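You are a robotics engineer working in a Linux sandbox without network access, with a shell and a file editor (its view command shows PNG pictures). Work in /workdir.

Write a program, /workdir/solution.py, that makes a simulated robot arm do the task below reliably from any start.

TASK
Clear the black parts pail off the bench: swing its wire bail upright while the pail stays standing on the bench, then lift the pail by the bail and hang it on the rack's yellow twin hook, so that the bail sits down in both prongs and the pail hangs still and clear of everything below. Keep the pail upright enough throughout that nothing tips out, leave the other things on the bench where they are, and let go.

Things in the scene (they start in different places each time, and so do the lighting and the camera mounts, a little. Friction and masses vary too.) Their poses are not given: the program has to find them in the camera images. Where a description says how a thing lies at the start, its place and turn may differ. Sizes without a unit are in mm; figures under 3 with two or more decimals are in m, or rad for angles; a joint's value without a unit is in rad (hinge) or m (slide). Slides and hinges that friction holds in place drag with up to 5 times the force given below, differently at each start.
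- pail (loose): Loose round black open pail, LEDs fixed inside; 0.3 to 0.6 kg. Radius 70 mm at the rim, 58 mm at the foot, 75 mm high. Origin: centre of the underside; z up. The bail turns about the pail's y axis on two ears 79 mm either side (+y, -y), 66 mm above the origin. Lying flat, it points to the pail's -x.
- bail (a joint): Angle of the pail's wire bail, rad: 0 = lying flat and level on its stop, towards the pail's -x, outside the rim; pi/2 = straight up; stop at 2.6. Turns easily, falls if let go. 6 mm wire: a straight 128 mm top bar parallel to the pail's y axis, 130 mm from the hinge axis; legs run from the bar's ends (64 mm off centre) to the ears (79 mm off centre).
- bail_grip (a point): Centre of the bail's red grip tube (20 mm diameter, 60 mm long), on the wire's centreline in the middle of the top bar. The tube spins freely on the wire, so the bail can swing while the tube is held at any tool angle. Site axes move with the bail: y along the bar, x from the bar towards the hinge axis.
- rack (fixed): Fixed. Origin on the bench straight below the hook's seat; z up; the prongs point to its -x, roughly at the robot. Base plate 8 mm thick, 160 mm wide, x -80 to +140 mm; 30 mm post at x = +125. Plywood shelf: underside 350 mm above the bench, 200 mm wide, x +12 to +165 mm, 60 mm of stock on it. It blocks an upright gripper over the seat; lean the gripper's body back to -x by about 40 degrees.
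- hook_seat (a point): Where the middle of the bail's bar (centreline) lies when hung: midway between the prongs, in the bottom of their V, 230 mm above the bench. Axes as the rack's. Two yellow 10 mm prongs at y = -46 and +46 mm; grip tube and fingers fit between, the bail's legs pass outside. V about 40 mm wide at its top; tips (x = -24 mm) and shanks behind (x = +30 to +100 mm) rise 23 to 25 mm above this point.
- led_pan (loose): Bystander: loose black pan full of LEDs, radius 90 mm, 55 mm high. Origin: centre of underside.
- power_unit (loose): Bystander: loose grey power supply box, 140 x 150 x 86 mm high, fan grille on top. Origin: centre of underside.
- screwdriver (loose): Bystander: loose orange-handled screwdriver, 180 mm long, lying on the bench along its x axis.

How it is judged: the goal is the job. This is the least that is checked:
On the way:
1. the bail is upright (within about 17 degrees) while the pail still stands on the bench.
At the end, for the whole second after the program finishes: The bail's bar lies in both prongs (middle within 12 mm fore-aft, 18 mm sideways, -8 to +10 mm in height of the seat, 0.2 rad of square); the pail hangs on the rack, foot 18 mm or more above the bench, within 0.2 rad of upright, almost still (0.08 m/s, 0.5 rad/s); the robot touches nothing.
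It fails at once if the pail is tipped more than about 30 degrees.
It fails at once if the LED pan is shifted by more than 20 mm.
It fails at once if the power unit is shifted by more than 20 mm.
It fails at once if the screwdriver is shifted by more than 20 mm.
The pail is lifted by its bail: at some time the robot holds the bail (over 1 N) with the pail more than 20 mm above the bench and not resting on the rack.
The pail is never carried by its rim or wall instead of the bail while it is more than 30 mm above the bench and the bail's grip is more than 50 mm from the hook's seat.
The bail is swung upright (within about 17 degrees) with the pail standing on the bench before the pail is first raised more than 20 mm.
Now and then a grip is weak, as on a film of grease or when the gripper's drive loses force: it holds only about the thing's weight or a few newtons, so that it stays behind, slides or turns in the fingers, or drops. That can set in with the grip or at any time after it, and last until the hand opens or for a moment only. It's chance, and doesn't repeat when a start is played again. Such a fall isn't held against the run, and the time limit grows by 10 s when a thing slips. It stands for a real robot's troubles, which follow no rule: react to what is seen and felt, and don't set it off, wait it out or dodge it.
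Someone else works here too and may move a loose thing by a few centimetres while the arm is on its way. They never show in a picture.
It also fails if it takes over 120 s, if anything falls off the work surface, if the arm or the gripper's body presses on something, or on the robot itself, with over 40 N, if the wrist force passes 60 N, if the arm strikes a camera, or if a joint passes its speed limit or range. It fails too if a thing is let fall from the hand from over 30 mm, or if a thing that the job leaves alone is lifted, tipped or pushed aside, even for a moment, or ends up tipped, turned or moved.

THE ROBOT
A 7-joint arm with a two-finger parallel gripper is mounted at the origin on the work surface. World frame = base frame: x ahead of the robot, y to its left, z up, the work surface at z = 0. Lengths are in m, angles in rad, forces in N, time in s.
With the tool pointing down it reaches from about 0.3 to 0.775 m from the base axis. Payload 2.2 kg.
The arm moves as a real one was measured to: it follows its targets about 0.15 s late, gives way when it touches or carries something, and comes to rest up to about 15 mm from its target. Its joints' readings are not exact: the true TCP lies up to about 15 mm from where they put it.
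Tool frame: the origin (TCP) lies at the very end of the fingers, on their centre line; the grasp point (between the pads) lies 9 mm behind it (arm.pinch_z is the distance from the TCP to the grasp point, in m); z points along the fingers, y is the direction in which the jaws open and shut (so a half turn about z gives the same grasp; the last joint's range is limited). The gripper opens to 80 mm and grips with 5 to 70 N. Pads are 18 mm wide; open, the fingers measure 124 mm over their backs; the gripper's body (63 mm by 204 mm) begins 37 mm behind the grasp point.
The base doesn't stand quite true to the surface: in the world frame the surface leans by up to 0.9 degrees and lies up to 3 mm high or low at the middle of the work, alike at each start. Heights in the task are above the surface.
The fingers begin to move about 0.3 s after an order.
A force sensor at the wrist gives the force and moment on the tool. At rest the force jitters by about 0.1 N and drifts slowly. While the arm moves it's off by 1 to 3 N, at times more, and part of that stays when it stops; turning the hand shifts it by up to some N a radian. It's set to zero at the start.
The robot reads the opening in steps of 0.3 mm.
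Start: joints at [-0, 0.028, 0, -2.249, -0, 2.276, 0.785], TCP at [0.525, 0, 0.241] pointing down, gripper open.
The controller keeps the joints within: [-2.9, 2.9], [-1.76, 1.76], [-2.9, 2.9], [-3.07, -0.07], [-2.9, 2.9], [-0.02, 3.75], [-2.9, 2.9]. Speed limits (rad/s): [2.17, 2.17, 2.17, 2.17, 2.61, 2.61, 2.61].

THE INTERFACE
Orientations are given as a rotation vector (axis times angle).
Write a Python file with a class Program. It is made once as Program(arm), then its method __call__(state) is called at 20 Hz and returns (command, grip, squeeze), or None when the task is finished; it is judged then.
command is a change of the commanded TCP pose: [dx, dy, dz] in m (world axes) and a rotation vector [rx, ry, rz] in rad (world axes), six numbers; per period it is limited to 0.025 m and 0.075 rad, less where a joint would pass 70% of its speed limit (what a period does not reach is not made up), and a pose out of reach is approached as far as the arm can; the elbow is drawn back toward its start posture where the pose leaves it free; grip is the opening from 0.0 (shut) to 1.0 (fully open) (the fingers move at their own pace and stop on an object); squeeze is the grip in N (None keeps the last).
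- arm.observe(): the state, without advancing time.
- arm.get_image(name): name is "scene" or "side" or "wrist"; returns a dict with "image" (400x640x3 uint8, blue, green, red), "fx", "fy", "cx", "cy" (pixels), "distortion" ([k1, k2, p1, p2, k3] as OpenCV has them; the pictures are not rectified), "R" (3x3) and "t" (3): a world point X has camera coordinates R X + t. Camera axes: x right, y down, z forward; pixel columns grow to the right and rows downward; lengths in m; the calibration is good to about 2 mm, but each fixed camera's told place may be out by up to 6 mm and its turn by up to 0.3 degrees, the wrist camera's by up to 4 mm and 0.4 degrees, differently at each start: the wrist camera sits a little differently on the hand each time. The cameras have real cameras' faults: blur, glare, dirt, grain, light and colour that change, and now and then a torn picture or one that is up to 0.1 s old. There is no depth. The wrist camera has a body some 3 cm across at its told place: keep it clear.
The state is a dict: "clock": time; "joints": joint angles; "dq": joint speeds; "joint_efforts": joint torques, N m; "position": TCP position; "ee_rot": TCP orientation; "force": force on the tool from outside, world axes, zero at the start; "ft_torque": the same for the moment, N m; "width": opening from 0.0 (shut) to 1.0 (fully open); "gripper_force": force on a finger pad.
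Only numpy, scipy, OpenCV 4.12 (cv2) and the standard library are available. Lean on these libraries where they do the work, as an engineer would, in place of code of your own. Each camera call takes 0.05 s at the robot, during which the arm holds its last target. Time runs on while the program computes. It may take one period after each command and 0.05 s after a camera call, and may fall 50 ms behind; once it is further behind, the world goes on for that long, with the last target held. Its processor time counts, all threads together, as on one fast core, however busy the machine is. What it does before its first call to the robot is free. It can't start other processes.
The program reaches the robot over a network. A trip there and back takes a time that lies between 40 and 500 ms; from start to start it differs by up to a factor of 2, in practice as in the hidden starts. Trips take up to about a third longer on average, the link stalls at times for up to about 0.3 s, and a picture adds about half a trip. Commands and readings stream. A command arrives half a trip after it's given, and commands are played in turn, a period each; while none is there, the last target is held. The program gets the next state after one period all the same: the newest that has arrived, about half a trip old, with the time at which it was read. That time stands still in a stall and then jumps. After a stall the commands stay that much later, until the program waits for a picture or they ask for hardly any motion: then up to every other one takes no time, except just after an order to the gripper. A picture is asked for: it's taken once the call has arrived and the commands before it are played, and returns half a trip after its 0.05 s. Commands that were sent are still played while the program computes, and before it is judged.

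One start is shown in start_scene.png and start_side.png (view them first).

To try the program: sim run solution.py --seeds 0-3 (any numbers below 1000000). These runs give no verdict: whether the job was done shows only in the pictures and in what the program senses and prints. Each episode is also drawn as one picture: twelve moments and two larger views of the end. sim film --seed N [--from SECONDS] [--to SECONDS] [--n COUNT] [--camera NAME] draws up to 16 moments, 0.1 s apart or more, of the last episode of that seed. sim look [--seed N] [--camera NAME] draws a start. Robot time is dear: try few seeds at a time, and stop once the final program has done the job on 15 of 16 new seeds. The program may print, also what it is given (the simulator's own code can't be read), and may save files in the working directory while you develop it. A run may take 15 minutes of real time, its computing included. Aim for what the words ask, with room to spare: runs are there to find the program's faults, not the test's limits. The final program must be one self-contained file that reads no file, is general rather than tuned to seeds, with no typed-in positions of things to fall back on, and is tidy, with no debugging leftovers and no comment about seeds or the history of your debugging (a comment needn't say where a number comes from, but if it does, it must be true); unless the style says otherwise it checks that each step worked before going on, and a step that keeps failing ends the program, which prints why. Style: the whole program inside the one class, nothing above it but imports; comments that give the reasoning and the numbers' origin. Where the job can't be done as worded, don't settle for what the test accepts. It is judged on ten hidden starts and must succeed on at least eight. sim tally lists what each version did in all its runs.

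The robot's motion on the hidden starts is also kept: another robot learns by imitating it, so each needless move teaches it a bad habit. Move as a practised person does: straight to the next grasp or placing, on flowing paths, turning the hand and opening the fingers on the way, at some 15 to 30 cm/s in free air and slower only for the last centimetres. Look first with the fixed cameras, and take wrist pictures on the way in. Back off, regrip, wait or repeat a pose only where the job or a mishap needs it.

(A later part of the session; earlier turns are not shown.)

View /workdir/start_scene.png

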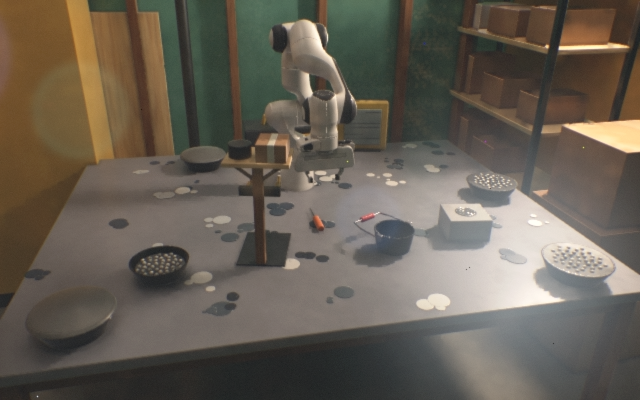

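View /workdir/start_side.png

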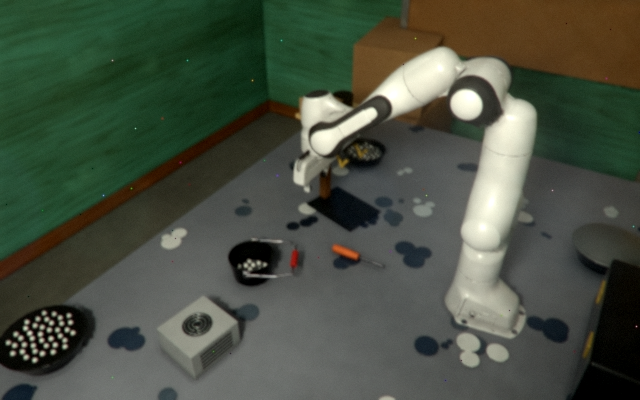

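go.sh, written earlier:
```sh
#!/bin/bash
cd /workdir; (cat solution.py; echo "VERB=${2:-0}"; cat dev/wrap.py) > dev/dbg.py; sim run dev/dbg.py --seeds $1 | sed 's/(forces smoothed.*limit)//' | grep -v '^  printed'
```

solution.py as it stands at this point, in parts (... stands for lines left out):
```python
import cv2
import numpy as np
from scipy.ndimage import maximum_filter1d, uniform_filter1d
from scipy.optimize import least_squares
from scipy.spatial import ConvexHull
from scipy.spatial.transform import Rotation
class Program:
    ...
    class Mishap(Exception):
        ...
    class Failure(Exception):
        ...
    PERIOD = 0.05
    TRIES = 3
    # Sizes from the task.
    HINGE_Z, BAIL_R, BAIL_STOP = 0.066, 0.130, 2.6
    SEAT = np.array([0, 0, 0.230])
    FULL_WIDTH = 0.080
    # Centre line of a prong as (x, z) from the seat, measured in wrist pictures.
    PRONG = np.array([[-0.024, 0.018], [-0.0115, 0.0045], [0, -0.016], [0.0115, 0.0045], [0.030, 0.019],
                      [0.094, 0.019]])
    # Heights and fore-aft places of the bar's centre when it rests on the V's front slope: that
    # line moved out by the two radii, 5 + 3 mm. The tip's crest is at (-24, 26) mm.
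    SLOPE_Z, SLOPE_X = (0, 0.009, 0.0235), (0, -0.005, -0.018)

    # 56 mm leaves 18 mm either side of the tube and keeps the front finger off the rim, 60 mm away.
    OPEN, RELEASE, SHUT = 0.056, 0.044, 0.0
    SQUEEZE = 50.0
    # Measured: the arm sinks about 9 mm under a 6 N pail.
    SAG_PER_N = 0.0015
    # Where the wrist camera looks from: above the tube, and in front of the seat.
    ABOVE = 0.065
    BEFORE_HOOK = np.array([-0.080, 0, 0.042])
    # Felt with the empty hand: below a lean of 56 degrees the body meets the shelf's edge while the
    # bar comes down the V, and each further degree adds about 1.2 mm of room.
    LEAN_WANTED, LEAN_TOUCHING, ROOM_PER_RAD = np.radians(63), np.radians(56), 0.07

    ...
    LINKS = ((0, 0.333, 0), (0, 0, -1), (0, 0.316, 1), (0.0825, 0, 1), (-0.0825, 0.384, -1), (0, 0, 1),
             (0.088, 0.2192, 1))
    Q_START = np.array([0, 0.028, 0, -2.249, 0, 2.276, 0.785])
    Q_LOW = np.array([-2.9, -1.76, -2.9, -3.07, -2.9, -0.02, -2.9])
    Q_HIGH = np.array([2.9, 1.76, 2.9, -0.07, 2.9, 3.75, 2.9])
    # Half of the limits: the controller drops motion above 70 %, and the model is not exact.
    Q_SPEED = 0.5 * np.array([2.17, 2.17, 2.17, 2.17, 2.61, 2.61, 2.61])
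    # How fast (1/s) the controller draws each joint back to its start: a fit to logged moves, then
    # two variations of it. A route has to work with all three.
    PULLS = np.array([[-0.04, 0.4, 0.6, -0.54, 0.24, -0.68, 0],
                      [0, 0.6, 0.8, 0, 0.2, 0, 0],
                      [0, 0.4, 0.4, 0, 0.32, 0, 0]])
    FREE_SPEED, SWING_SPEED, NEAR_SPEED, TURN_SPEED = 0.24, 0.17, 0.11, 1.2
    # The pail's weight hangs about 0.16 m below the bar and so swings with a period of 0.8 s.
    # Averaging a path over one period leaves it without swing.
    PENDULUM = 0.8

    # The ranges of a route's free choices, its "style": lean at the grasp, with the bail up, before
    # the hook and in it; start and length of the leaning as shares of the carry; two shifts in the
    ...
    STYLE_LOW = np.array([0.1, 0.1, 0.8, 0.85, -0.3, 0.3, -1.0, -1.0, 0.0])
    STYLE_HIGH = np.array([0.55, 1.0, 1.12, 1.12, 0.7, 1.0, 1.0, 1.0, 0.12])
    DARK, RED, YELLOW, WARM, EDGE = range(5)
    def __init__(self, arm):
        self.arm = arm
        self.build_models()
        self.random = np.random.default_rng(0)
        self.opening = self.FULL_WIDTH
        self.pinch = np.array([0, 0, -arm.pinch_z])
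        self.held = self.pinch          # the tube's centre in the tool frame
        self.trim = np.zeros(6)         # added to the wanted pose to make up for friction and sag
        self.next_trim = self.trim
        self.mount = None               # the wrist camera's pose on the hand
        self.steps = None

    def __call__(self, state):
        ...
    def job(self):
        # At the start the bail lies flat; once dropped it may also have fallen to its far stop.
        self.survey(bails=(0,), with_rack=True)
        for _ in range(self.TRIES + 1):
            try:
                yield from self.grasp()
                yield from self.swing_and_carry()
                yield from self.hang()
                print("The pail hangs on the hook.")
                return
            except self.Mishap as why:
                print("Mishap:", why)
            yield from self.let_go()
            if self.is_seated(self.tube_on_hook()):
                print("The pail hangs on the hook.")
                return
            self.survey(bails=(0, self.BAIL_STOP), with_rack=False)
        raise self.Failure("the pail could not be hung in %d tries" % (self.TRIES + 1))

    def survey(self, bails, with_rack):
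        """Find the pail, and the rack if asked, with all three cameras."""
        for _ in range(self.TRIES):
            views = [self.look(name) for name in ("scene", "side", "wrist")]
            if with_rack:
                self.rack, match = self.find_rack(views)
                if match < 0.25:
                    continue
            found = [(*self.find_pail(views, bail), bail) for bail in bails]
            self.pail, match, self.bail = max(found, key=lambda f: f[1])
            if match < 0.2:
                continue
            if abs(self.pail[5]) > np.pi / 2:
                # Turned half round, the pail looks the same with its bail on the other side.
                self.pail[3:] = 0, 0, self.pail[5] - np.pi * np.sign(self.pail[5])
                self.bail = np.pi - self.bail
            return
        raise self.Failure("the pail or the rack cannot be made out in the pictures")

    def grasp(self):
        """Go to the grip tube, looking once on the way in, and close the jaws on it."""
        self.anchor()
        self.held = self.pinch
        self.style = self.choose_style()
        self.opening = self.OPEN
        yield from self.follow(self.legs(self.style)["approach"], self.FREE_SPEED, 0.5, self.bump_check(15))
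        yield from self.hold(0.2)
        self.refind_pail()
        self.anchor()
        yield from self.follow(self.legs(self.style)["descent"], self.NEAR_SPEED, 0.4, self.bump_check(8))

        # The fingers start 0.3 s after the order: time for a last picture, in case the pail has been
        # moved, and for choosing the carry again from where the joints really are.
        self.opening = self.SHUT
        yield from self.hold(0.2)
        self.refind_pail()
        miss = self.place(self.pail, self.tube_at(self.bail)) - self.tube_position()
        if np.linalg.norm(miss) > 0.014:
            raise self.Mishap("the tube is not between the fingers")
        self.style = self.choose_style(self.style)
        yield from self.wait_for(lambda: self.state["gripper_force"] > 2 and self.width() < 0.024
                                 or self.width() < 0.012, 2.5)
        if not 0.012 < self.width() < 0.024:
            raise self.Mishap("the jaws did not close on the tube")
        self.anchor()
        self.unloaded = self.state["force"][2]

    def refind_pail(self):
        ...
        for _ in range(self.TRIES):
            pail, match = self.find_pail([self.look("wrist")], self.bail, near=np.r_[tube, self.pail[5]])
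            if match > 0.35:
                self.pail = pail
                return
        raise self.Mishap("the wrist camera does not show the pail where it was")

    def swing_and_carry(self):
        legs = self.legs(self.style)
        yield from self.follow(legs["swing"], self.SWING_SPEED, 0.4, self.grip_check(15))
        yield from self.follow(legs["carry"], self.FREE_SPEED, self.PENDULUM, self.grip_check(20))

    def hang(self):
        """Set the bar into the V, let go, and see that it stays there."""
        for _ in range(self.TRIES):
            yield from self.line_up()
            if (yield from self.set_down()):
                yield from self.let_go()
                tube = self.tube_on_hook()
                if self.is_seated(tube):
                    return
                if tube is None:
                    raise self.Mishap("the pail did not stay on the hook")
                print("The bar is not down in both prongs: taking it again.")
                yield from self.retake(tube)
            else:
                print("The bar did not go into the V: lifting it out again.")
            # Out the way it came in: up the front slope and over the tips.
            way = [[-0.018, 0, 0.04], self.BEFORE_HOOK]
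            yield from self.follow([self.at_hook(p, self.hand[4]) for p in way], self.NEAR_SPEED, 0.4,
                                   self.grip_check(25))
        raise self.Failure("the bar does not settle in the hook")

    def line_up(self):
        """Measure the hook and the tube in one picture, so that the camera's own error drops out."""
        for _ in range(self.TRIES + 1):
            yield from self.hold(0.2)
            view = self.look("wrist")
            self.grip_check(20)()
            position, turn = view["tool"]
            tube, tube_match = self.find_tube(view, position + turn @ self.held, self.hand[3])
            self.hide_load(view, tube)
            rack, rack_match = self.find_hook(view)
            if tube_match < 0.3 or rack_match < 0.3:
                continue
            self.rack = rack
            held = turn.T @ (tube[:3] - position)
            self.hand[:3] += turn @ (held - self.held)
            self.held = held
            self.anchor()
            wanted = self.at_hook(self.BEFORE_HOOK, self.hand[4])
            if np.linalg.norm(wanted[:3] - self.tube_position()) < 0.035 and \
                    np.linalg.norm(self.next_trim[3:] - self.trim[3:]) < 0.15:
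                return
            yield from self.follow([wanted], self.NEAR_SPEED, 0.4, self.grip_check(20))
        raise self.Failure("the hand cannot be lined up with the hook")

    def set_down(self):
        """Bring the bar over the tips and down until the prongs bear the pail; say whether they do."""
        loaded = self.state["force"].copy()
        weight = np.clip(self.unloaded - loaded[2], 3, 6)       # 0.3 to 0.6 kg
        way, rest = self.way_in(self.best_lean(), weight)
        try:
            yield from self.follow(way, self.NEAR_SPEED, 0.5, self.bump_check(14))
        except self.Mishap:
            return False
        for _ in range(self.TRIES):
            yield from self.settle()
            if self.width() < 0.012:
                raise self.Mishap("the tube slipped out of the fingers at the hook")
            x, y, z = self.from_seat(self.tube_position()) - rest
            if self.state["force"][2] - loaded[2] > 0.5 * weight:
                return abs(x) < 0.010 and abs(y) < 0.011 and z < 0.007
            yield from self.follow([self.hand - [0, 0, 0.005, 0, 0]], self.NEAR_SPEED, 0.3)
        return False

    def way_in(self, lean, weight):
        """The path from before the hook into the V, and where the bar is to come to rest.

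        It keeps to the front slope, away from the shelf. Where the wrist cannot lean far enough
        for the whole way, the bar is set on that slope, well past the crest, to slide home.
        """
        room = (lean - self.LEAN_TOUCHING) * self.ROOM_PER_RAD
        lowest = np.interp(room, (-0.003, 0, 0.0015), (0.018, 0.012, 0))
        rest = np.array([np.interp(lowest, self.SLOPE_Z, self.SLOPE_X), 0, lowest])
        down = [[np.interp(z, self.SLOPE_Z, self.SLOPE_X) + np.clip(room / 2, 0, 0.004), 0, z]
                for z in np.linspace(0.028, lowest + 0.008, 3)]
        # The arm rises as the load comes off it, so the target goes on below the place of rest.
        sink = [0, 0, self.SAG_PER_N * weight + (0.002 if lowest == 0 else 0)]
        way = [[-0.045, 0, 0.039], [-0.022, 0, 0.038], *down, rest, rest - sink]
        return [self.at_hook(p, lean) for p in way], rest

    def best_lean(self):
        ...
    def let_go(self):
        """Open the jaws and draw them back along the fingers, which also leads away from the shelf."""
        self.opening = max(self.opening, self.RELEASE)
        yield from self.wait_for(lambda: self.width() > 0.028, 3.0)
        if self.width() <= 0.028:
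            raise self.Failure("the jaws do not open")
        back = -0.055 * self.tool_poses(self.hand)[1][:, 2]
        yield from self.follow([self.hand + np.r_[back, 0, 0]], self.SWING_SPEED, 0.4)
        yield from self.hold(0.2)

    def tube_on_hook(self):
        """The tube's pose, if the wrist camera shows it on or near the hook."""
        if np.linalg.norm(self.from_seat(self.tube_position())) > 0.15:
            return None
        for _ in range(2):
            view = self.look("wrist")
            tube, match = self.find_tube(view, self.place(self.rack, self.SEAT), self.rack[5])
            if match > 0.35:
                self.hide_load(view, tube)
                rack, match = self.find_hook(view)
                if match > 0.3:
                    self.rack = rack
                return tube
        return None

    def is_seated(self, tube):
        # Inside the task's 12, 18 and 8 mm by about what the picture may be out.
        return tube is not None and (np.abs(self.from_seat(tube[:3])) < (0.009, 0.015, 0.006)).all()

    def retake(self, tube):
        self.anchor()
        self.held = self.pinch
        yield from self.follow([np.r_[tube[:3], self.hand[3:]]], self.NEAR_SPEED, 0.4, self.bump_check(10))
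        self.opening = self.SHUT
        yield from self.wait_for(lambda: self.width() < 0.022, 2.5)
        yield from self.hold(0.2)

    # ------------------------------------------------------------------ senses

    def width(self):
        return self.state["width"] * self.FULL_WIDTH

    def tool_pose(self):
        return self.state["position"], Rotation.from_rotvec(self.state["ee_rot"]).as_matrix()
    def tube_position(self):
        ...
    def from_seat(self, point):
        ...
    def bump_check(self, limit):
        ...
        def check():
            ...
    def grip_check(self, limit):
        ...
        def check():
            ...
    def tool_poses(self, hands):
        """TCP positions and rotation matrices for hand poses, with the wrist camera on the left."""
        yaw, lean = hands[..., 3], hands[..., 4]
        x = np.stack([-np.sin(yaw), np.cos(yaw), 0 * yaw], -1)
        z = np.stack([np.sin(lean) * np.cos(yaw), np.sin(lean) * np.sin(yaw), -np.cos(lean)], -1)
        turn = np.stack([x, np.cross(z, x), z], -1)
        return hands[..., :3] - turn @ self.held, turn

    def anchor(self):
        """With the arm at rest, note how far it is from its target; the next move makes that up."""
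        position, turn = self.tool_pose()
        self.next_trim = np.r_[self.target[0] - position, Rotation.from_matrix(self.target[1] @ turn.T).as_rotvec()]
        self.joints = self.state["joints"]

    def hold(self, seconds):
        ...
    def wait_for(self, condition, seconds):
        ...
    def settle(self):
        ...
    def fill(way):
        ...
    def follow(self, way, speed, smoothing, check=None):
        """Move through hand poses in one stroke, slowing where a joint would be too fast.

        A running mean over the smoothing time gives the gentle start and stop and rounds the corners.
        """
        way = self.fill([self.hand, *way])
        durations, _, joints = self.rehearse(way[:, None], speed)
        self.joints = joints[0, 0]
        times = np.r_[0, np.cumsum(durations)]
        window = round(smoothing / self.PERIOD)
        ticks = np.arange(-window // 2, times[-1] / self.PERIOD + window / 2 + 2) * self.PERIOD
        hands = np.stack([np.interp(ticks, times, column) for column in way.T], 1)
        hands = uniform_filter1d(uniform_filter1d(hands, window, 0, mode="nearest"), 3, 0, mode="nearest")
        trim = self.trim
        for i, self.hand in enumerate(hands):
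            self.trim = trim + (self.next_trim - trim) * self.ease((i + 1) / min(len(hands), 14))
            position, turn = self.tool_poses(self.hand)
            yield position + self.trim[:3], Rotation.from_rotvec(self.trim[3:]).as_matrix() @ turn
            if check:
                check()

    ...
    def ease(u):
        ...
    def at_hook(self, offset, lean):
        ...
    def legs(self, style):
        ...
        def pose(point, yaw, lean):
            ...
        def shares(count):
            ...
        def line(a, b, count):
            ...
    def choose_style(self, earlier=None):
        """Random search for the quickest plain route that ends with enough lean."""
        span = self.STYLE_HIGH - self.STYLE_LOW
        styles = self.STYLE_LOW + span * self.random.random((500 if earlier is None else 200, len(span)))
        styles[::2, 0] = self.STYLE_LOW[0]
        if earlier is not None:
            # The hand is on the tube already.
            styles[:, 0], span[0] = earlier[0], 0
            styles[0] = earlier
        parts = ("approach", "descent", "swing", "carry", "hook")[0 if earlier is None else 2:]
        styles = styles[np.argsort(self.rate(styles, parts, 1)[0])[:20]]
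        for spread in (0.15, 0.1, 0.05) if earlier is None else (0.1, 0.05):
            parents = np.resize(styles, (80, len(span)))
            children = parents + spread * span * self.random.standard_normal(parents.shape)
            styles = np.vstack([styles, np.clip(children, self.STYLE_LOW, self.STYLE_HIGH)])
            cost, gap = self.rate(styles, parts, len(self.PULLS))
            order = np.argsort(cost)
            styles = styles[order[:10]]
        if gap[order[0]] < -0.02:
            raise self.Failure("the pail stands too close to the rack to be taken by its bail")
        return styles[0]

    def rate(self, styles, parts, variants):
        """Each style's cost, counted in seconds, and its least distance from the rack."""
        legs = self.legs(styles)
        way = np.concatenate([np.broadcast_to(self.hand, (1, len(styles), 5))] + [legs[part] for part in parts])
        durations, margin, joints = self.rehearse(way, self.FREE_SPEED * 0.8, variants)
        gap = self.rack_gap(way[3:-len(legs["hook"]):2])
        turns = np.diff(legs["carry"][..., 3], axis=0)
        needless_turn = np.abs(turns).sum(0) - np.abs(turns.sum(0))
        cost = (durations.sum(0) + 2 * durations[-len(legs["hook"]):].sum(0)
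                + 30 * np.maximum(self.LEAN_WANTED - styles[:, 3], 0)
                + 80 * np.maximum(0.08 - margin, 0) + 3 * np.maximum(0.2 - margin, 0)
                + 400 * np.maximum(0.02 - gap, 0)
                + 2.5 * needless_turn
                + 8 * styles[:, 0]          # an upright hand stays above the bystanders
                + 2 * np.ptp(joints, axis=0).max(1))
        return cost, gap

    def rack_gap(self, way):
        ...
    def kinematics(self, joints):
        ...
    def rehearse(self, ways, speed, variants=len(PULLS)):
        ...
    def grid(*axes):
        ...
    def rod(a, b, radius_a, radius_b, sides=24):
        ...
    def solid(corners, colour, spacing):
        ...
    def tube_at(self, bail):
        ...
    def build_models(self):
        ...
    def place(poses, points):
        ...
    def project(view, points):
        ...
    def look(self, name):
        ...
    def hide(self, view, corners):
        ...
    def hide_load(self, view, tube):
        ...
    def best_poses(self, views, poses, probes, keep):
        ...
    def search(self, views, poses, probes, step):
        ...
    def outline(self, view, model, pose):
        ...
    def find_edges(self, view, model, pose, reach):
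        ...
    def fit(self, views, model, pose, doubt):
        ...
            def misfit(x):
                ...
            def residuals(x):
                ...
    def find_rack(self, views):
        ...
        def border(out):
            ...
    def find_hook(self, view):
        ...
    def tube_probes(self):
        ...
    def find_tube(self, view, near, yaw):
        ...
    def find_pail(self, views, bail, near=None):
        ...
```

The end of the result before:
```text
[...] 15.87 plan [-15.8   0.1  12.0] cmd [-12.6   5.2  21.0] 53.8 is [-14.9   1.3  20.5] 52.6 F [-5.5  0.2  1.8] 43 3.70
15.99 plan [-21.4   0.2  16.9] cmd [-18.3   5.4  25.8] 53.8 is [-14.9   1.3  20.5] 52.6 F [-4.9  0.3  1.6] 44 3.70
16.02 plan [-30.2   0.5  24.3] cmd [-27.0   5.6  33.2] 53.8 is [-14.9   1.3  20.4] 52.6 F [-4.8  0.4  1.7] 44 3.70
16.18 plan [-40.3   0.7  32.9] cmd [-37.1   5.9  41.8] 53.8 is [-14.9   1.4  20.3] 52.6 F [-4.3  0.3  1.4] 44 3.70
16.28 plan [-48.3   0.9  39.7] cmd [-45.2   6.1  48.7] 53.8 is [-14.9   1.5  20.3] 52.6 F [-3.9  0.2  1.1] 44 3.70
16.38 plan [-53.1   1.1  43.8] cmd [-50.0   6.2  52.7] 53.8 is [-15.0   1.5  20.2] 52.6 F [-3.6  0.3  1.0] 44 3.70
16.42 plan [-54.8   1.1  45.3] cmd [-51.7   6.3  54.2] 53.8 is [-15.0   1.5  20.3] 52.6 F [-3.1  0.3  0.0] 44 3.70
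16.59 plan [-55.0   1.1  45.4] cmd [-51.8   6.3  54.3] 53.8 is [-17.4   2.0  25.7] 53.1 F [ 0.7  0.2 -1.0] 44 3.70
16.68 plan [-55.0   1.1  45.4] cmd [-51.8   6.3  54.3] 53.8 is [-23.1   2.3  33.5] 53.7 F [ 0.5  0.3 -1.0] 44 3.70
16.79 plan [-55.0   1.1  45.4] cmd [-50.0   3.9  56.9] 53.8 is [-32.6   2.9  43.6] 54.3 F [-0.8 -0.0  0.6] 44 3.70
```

```bash
cd /workdir; cat > dev/ed.py <<'E'
class Ed:
    def __init__(s): s.t=open('/workdir/solution.py').read()
    def rep(s,a,b):
        assert s.t.count(a)==1,(s.t.count(a),a); s.t=s.t.replace(a,b)
    def span(s,a,b,new):
        assert s.t.count(a)==1,(s.t.count(a),a); i=s.t.index(a); j=s.t.index(b,i); s.t=s.t[:i]+new+s.t[j:]
    def save(s): open('/workdir/solution.py','w').write(s.t)
E
cd dev; python3 - <<'E'
from ed import Ed
e=Ed()
e.span("    # Heights and fore-aft places","    # 56 mm leaves",'''    # Where the bar's centre lies when it rests on a prong, as (x, z): that line moved out by the two
    # radii, 5 + 3 mm. The front slope runs up from the seat; the tip's crest is at (-24, 26) mm.
    FRONT_SLOPE = np.array([[0, 0], [-0.005, 0.009], [-0.018, 0.0235]])

''')
e.span("    # Measured: the arm sinks","    # Where the wrist camera looks",'''    # Measured at the hook: per newton of load the arm gives about 1.4 mm down and 0.5 mm back.
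    SAG_PER_N = np.array([0.0005, 0, 0.0014])
''')
e.rep("FREE_SPEED, SWING_SPEED, NEAR_SPEED, TURN_SPEED = 0.24, 0.17, 0.11, 1.2","FREE_SPEED, SWING_SPEED, NEAR_SPEED, TOUCH_SPEED, TURN_SPEED = 0.26, 0.18, 0.12, 0.055, 1.2")
e.span("        self.refind_pail()\n        miss","        self.style = self.choose_style(self.style)",'''        self.look_between_fingers()
''')
e.rep('''    def swing_and_carry(self):''','''    def look_between_fingers(self):
        for _ in range(2):
            tube, match = self.find_tube(self.look("wrist"), self.tube_position(), self.hand[3])
            if match > 0.3 and np.linalg.norm(tube[:3] - self.tube_position()) < 0.015:
                return
        raise self.Mishap("the tube is not between the fingers")

    def swing_and_carry(self):''')
e.rep('''        yield from self.follow(legs["carry"]''','''        self.next_trim = self.trim + [0, 0, 4.5 * self.SAG_PER_N[2], 0, 0, 0]      # a middling pail weighs 4.5 N
        yield from self.follow(legs["carry"]''')
e.span('''            try:
                yield from self.grasp()''',"    def survey",'''            try:
                yield from self.grasp()
                yield from self.swing_and_carry()
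                yield from self.hang()
            except self.Mishap as why:
                print("Mishap:", why)
            yield from self.let_go()
            if (yield from self.see_it_seated()):
                print("The pail hangs on the hook.")
                return
            self.survey(bails=(0, self.BAIL_STOP), with_rack=False)
        raise self.Failure("the pail could not be hung in %d tries" % (self.TRIES + 1))

''')
e.span("    def hang(self):","    def line_up",'''    def hang(self):
        for _ in range(self.TRIES):
            yield from self.line_up()
            if (yield from self.set_down()):
                return
            print("The bar did not go into the V: lifting it out again.")
            way = [self.at_hook(p, self.hand[4]) for p in ([-0.018, 0, 0.045], self.BEFORE_HOOK)]
            yield from self.follow(way, self.NEAR_SPEED, 0.4, self.grip_check(25))
        raise self.Failure("the bar does not go into the hook")

''')
e.rep("            yield from self.follow(way, self.NEAR_SPEED, 0.5, self.bump_check(14))",'''            speeds = np.where(np.arange(len(way)) < 1, self.NEAR_SPEED, self.TOUCH_SPEED)
            yield from self.follow(way, speeds, 0.4, self.bump_check(14))''')
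e.span("        rest = np.array([np.interp(lowest","        return [self.at_hook(p, lean) for p in way], rest",'''        heights = np.r_[np.linspace(0.026, lowest + 0.006, 3), lowest]
        down = np.c_[np.interp(heights, self.FRONT_SLOPE[:, 1], self.FRONT_SLOPE[:, 0]), 0 * heights, heights]
        down[:-1, 0] += np.clip(room / 2, 0, 0.004)
        rest = down[-1]
        # 13 mm above the crest at first; at the end the target goes on beyond the place of rest,
        # because the arm springs back as the load comes off it.
        way = [[-0.034, 0, 0.040], [-0.020, 0, 0.038], *down, rest - self.SAG_PER_N * weight]
''')
e.span("    def tube_on_hook(self):","    # ------------------------------------------------------------------ senses",'''    def see_it_seated(self):
        """Check that the bar lies in the bottom of the V, and push it there if friction holds it on the slope."""
        for _ in range(self.TRIES):
            bar = self.bar_on_hook()
            if bar is None:
                return False
            # The task allows 12 mm fore-aft, 18 mm sideways and 10 mm up; the rest is for the picture's error.
            if abs(bar[0]) < 0.008 and abs(bar[1]) < 0.015 and bar[2] < 0.007:
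                return True
            print("The bar rests at", bar.round(3), "from the seat: pushing it home.")
            self.anchor()
            self.opening = self.SHUT
            yield from self.wait_for(lambda: self.width() < 0.012, 2.5)
            # The shut fingertips touch the tube one radius before its centre.
            self.hold_at(np.array([0, 0, 0.010]))
            way = [self.at_hook(p, self.hand[4]) for p in (bar, bar * [0, 1, 0])]
            yield from self.follow(way, self.TOUCH_SPEED, 0.4, self.bump_check(12))
            yield from self.draw_back()
        raise self.Failure("the bar does not come down into the V")

    def bar_on_hook(self):
        """Where the bar's middle lies from the seat, or None if the wrist camera does not show it on the hook."""
        if np.linalg.norm(self.from_seat(self.tube_position())) > 0.15:
            return None
        for _ in range(self.TRIES):
            view = self.look("wrist")
            tube, tube_match = self.find_tube(view, self.place(self.rack, self.SEAT), self.rack[5])
            self.hide_load(view, tube)
            rack, rack_match = self.find_hook(view)
            if tube_match < 0.35 or rack_match < 0.3:
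                continue
            self.rack = rack
            # A prong's tip may hide the tube's end, so its distance is far less sure than its
            # direction. Take the point on the line of sight that best rests on the front slope.
            eye, tube = self.from_seat(view["eye"]), self.from_seat(tube[:3])
            ray = (tube - eye) / np.linalg.norm(tube - eye)
            shifts = np.linspace(-0.03, 0.03, 61)
            points = tube + shifts[:, None] * ray
            heights = np.linspace(0, self.FRONT_SLOPE[-1, 1], 25)
            slope = np.c_[np.interp(heights, self.FRONT_SLOPE[:, 1], self.FRONT_SLOPE[:, 0]), heights]
            gaps = np.linalg.norm(points[:, None, ::2] - slope, axis=2).min(1)
            best = np.argmin(np.hypot(gaps / 0.0015, shifts / 0.012))
            if gaps[best] < 0.012:
                return points[best]
        return None

''')
e.rep('''        back = -0.055''','''        yield from self.draw_back()

    def draw_back(self):
        """Back off along the fingers, which also leads away from the shelf."""
        back = -0.055''')
e.rep('''        """Open the jaws and draw them back along the fingers, which also leads away from the shelf."""\n''','')
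e.rep('''            held = turn.T @ (tube[:3] - position)
            self.hand[:3] += turn @ (held - self.held)
            self.held = held
''','''            self.hold_at(turn.T @ (tube[:3] - position))
''')
e.rep("        self.held = self.pinch\n        self.style","        self.hold_at(self.pinch)\n        self.style")
e.rep('''    def anchor(self):''','''    def hold_at(self, held):
        """Steer by another point of the tool frame from now on, without moving."""
        self.hand = self.hand + np.r_[self.tool_poses(self.hand)[1] @ (held - self.held), 0, 0]
        self.held = held

    def anchor(self):''')
e.rep("        durations, _, joints = self.rehearse(way[:, None], speed)","        speed = np.repeat(np.broadcast_to(speed, len(way) // 2), 2)\n        durations, _, joints = self.rehearse(way[:, None], speed[:, None])")
e.rep("                + 30 * np.maximum(self.LEAN_WANTED - styles[:, 3], 0)\n","                + 15 * np.maximum(self.LEAN_WANTED - styles[:, 3], 0)\n                + 40 * np.maximum(self.LEAN_TOUCHING + 0.04 - styles[:, 3], 0)\n")
e.rep("+ 80 * np.maximum(0.08 - margin, 0)","+ 120 * np.maximum(0.08 - margin, 0)")
e.rep("(500 if earlier is None else 200, len(span))","(1500 if earlier is None else 400, len(span))")
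e.rep("(0.15, 0.1, 0.05) if earlier","(0.15, 0.1, 0.07, 0.04) if earlier")
e.save()
w=open('wrap.py').read()
w=w[:w.index("    def is_seated")]+'''    def bar_on_hook(s):
        r=super().bar_on_hook(); s.say('bar',None if r is None else r*1000,' '.join(s.fits)); s.fits=[]; return r
    def swing_and_carry(s):
        k=len(s.log); t=s.state['clock']
        yield from super().swing_and_carry()
        s.qpred=s.joints; s.k0=k
    def line_up(s):
        yield from super().line_up()
        if s.k0:
            L=s.log[s.k0:]; s.k0=0; W=s.state['force'][2]-s.unloaded
            P=np.array([Rotation.from_rotvec(s.pail[3:]).inv().apply(l[0]['position']+Rotation.from_rotvec(l[0]['ee_rot']).apply(s.held)-s.pail[:3]) for l in L])
            a=np.degrees(np.arctan2(P[:,2]-.066,-P[:,0])); r=np.hypot(P[:,0],P[:,2]-.066)*1000; F=np.array([l[0]['force'][2]-s.unloaded for l in L]); i=np.argmax(a>80); j=np.argmax(r>135)
            s.say('swing r %.0f..%.0f Fz %.1f..%.1f W %.1f lift at %.0f deg; qerr %.2f'%(r[:i].min(),r[:i].max(),F[:i].min(),F[:i].max(),W,a[j],np.abs(s.qpred-s.joints).max()))
'''
open('wrap.py','w').write(w)
E
cat > mc4.py <<'E'
import sys,time;sys.path.insert(0,'/workdir')
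from solution import *
from multiprocessing import Pool
np.set_printoptions(precision=2,suppress=True,linewidth=220)
class A: pinch_z=.0088
P=Program(A)
def run(seed):
    g=np.random.default_rng(seed);s=g.choice([-1,1])
    while 1:
        a=s*g.uniform(.18,.55);r=g.uniform(.5,.71);rk=np.array([r*np.cos(a),r*np.sin(a),0,0,0,g.uniform(-.35,.35)]);info=[r,a,rk[5]-a]
        a=-s*g.uniform(.1,.52);r=g.uniform(.53,.72);pl=np.array([r*np.cos(a),r*np.sin(a),0,0,0,g.uniform(-.85,.85)])
        if np.linalg.norm(rk[:2]-pl[:2])>.3:break
    P.rack,P.pail,P.bail=rk,pl,0;P.hand=np.array([.525,0,.249,-np.pi/2,0]);P.joints=P.Q_START;t=time.process_time()
    st=P.choose_style();t=time.process_time()-t;L=P.legs(st);way=np.concatenate([P.hand[None],*L.values()])[:,None]
    d,m,j=P.rehearse(way,.26);tn=np.diff(L['carry'][:,3])
    return np.r_[info,st,m,d[22:54].sum(),np.abs(tn).sum()-abs(tn.sum()),P.rack_gap(way[3:-8])*1000,np.linalg.norm(np.diff(L['carry'][:,:3],axis=0),axis=1).sum()/d[22:54].sum(),t,j[0,0]]
with Pool(4) as p:o=np.array(p.map(run,range(160)))
for n,c,f in (('lean',6,57.3),('grasp lean',3,1),('margin',12,1),('carryT',13,1),('extra',14,1),('gap',15,1),('speed',16,1),('cpu',17,1)): print(n,np.percentile(o[:,c]*f,[0,5,10,25,50,75,90,100]))
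print(o[o[:,6]<1][:,[0,1,2,6,12,14]])
E
OMP_NUM_THREADS=1 python3 mc4.py
```

```text
lean [50.18 56.82 58.76 60.78 63.03 63.82 64.18 64.18]
grasp lean [0.1  0.1  0.1  0.1  0.1  0.1  0.12 0.55]
margin [0.03 0.08 0.08 0.11 0.17 0.28 0.46 0.63]
carryT [1.58 1.89 2.05 2.3  2.58 2.89 3.52 4.88]
extra [0.   0.   0.   0.   0.03 0.14 0.28 0.96]
gap [-5.92  6.18 13.07 19.9  28.2  40.97 40.98 40.98]
speed [0.09 0.12 0.13 0.17 0.2  0.23 0.24 0.26]
cpu [0.38 0.39 0.39 0.4  0.4  0.42 0.43 0.46]
[[ 0.63 -0.36  0.03  0.93  0.08  0.11]
 [ 0.65 -0.4   0.12  0.94  0.09  0.03]
 [ 0.52  0.25 -0.15  0.95  0.19  0.35]
 [ 0.52 -0.37  0.43  0.98  0.08  0.06]
 [ 0.67 -0.49  0.15  0.97  0.07  0.  ]
 [ 0.56 -0.53  0.33  0.97  0.08  0.01]
 [ 0.56  0.26  0.03  0.88  0.08  0.64]
 [ 0.69  0.27  0.01  0.99  0.08  0.07]
 [ 0.61 -0.4   0.16  0.92  0.08  0.  ]]
```

```bash
cd /workdir; dev/go.sh 0,1,2,4,5,6,8,11
```

```text
seed 0: ran (20.19 s, 0.83 s of it while the program computed)
  peaks : {'wrist_N': 5.35, 'joint_speed': 0.49}
    7.0 style [ 0.1    0.634  0.807  1.097  0.7    0.985  0.377 -0.015  0.107] cpu 0.13 rack [ 0.661 -0.128  0.18 ] pail [ 0.589  0.31  -0.309]
    13.4 swing r 117..129 Fz -1.0..1.9 W -3.6 lift at 91 deg; qerr 0.05
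    13.4 lined [-87.684   4.543  45.821] held [ 0.352  2.993 -9.566] q [ 1.458 -0.525 -1.713 -2.483  0.08   3.307 -1.523] F [-0.681 -0.457 -4.472]
    16.1 down True [ 0.911  0.203 -1.379] crest [-23.282   1.22   35.989] lean 63.4/63.0 dF [-0.902  0.661  2.945] maxFxy 2.4
    18.6 bar [ 0.218  1.561 -0.614] rack 0.55 pail 0.50 pail 0.82 tube 0.85 tube 0.78 hook 0.87 tube 0.91 hook 0.84
    The pail hangs on the hook.
    margin 0.07 file 8555
seed 1: ran (20.39 s, 0.87 s of it while the program computed)
  peaks : {'wrist_N': 6.22, 'joint_speed': 0.51}
    7.2 style [ 0.1    0.648  0.941  1.105  0.678  0.764 -0.503  0.004  0.114] cpu 0.13 rack [ 0.619  0.33  -0.069] pail [ 0.58  -0.294  0.437]
    13.7 swing r 122..132 Fz -2.4..0.6 W -4.4 lift at 91 deg; qerr 0.03
    13.7 lined [-78.689  -2.327  32.915] held [-2.3   -1.9   -8.526] q [-1.215 -0.773  1.829 -2.334  0.299  3.21  -0.084] F [-0.268  0.676 -4.599]
    16.4 down True [ 3.465 -2.41  -0.958] crest [-23.758  -4.321  36.548] lean 62.7/63.0 dF [ 5.    -1.437  4.76 ] maxFxy 5.6
    18.9 bar [ 0.097  0.095 -0.662] rack 0.64 pail 0.52 pail 0.75 tube 0.78 tube 0.72 hook 0.87 tube 0.95 hook 0.86
    The pail hangs on the hook.
    margin 0.42 file 8557
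seed 2: ran (19.04 s, 0.87 s of it while the program computed)
  peaks : {'wrist_N': 6.38, 'joint_speed': 0.47}; upsets: ['pail was moved 19 mm at 3.3 s']
    6.4 style [0.1   0.739 0.846 1.041 0.546 0.646 0.6   0.369 0.113] cpu 0.12 rack [ 0.502 -0.25  -0.315] pail [ 0.568  0.209 -0.827]
    12.2 swing r 119..129 Fz -1.6..1.9 W -4.8 lift at 93 deg; qerr 0.44
    12.2 lined [-79.451  11.021  43.781] held [-3.005  1.473 -5.218] q [ 0.635 -0.573 -1.36  -2.572 -2.1    2.998  0.676] F [-0.257  0.36  -5.195]
    15.0 down True [0.911 0.144 0.141] crest [-23.146   0.611  30.78 ] lean 63.1/63.0 dF [ 5.456 -1.783  5.136] maxFxy 5.9
    17.5 bar [ 0.406  1.055 -0.687] rack 0.50 pail 0.55 pail 0.95 tube 0.88 tube 0.62 hook 0.83 tube 0.95 hook 0.81
    The pail hangs on the hook.
    margin 0.21 file 8561
seed 4: ran (20.03 s, 0.91 s of it while the program computed)
  peaks : {'wrist_N': 7.64, 'joint_speed': 0.49}
    6.5 style [0.1   0.632 0.817 1.026 0.397 0.731 0.284 0.083 0.12 ] cpu 0.14 rack [ 0.529 -0.223 -0.243] pail [ 0.642  0.317 -0.631]
    13.1 swing r 121..128 Fz -1.9..1.7 W -6.1 lift at 92 deg; qerr 0.69
    13.1 lined [-83.407   3.364  50.269] held [-0.681  1.38  -6.303] q [ 0.724 -0.47  -1.386 -2.528 -1.97   3.082  0.585] F [ 0.088  0.072 -6.408]
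    16.2 down True [1.843 0.251 0.021] crest [-22.857   0.935  30.232] lean 63.5/63.0 dF [ 6.778 -1.531  6.294] maxFxy 7.7
    18.5 bar [-0.134  2.507  0.045] rack 0.56 pail 0.45 pail 0.85 tube 0.93 tube 0.75 hook 0.87 tube 1.00 hook 0.87
    The pail hangs on the hook.
    margin 0.22 file 8564
seed 5: ran (20.91 s, 1.0 s of it while the program computed)
  peaks : {'wrist_N': 5.65, 'joint_speed': 0.71}
    6.4 style [ 0.1    0.603  0.949  1.12   0.399  0.911 -0.135 -0.161  0.097] cpu 0.14 rack [ 0.591  0.312 -0.326] pail [ 0.536 -0.252 -0.565]
    14.2 swing r 112..130 Fz -2.2..1.0 W -4.5 lift at 92 deg; qerr 0.34
    14.2 lined [-76.827   5.1    40.44 ] held [ 0.184  2.344 -8.168] q [ 0.749  0.155 -0.003 -2.156 -1.369  2.31   1.297] F [-0.495 -0.201 -4.655]
    16.7 down True [-0.244 -7.768  1.789] crest [-23.951  -5.864  35.753] lean 63.4/63.0 dF [ 2.802 -1.55   2.839] maxFxy 3.3
    19.4 bar [-0.411 -5.57  -0.676] rack 0.51 pail 0.80 pail 0.85 tube 0.85 tube 0.85 hook 0.83 tube 0.88 hook 0.85 tube 0.98 hook 0.80
    The pail hangs on the hook.
    margin 0.47 file 9356
seed 6: ran (19.13 s, 0.87 s of it while the program computed)
  peaks : {'wrist_N': 5.01, 'joint_speed': 0.69}
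    6.3 style [0.275 0.715 0.8   1.08  0.32  0.904 0.175 0.078 0.12 ] cpu 0.13 rack [ 0.552 -0.221 -0.135] pail [ 0.604  0.094 -0.161]
    12.2 swing r 113..129 Fz -4.3..0.0 W -6.0 lift at 95 deg; qerr 1.67
    12.2 lined [-62.475  19.689  37.384] held [-0.127  3.452 -5.274] q [ 1.406 -0.019 -2.005 -2.672 -0.776  3.602 -0.354] F [-0.216  0.002 -4.227]
    15.0 down True [-9.903  0.173 18.422] crest [-22.978  -0.656  35.948] lean 54.7/53.8 dF [ 4.019 -0.546  5.453] maxFxy 4.4
    17.6 bar [ 0.046 -0.068 -1.098] rack 0.50 pail 0.82 pail 0.93 tube 0.90 tube 0.82 hook 0.86 tube 0.95 hook 0.88
    The pail hangs on the hook.
    margin 0.1 file 9359
seed 8: ran (18.86 s, 0.82 s of it while the program computed)
  peaks : {'wrist_N': 5.3, 'joint_speed': 0.61}; upsets: ['pail was moved 16 mm at 3.9 s']
    6.5 style [ 0.1    0.552  0.848  1.005  0.28   0.728 -0.028 -0.019  0.049] cpu 0.13 rack [ 0.611 -0.203 -0.073] pail [0.555 0.25  0.48 ]
    12.5 swing r 117..132 Fz -2.2..2.2 W -4.2 lift at 90 deg; qerr 0.14
    12.5 lined [-86.4    -3.229  47.603] held [-1.552 -0.025 -9.514] q [ 1.223 -0.361 -1.6   -2.596  0.064  3.386 -1.319] F [ 0.559  0.354 -3.956]
    15.0 down True [-5.51   1.697  9.197] crest [-23.68    1.81   36.621] lean 56.6/56.1 dF [1.778 0.056 2.51 ] maxFxy 2.0
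    17.3 bar [ 0.039  0.672 -0.036] rack 0.53 pail 0.61 pail 0.78 tube 0.82 tube 0.78 hook 0.80 tube 0.91 hook 0.79
    The pail hangs on the hook.
    margin 0.08 file 9408
seed 11: ran (20.0 s, 0.87 s of it while the program computed)
  peaks : {'wrist_N': 5.89, 'joint_speed': 0.51}
    7.5 style [ 0.1    0.1    1.034  1.115  0.388  0.997 -0.135 -0.766  0.12 ] cpu 0.14 rack [ 0.443  0.251 -0.239] pail [ 0.501 -0.208  0.829]
    13.4 swing r 119..128 Fz -1.1..1.6 W -4.4 lift at 93 deg; qerr 0.25
    13.4 lined [-73.545 -16.465  34.631] held [-4.292  1.228 -5.139] q [-0.437 -1.033  1.458 -2.821  0.261  2.975  0.299] F [-0.525  0.451 -5.024]
    16.1 down True [ 0.76  -1.614 -0.107] crest [-22.786  -2.276  39.686] lean 63.7/63.0 dF [ 3.408 -1.357  3.025] maxFxy 3.7
    18.5 bar [ 0.693  1.547 -0.297] rack 0.59 pail 0.56 pail 0.74 tube 0.80 tube 0.80 hook 0.83 tube 0.88 hook 0.86
    The pail hangs on the hook.
    margin 0.13 file 9411
seed 0 drawn, picture: /workdir/pics/film_25_0.png
seed 1 drawn, picture: /workdir/pics/film_25_1.png
seed 2 drawn, picture: /workdir/pics/film_25_2.png
seed 4 drawn, picture: /workdir/pics/film_25_4.png
seed 5 drawn, picture: /workdir/pics/film_25_5.png
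seed 6 drawn, picture: /workdir/pics/film_25_6.png
seed 8 drawn, picture: /workdir/pics/film_25_8.png
seed 11 drawn, picture: /workdir/pics/film_25_11.png
8 run
```

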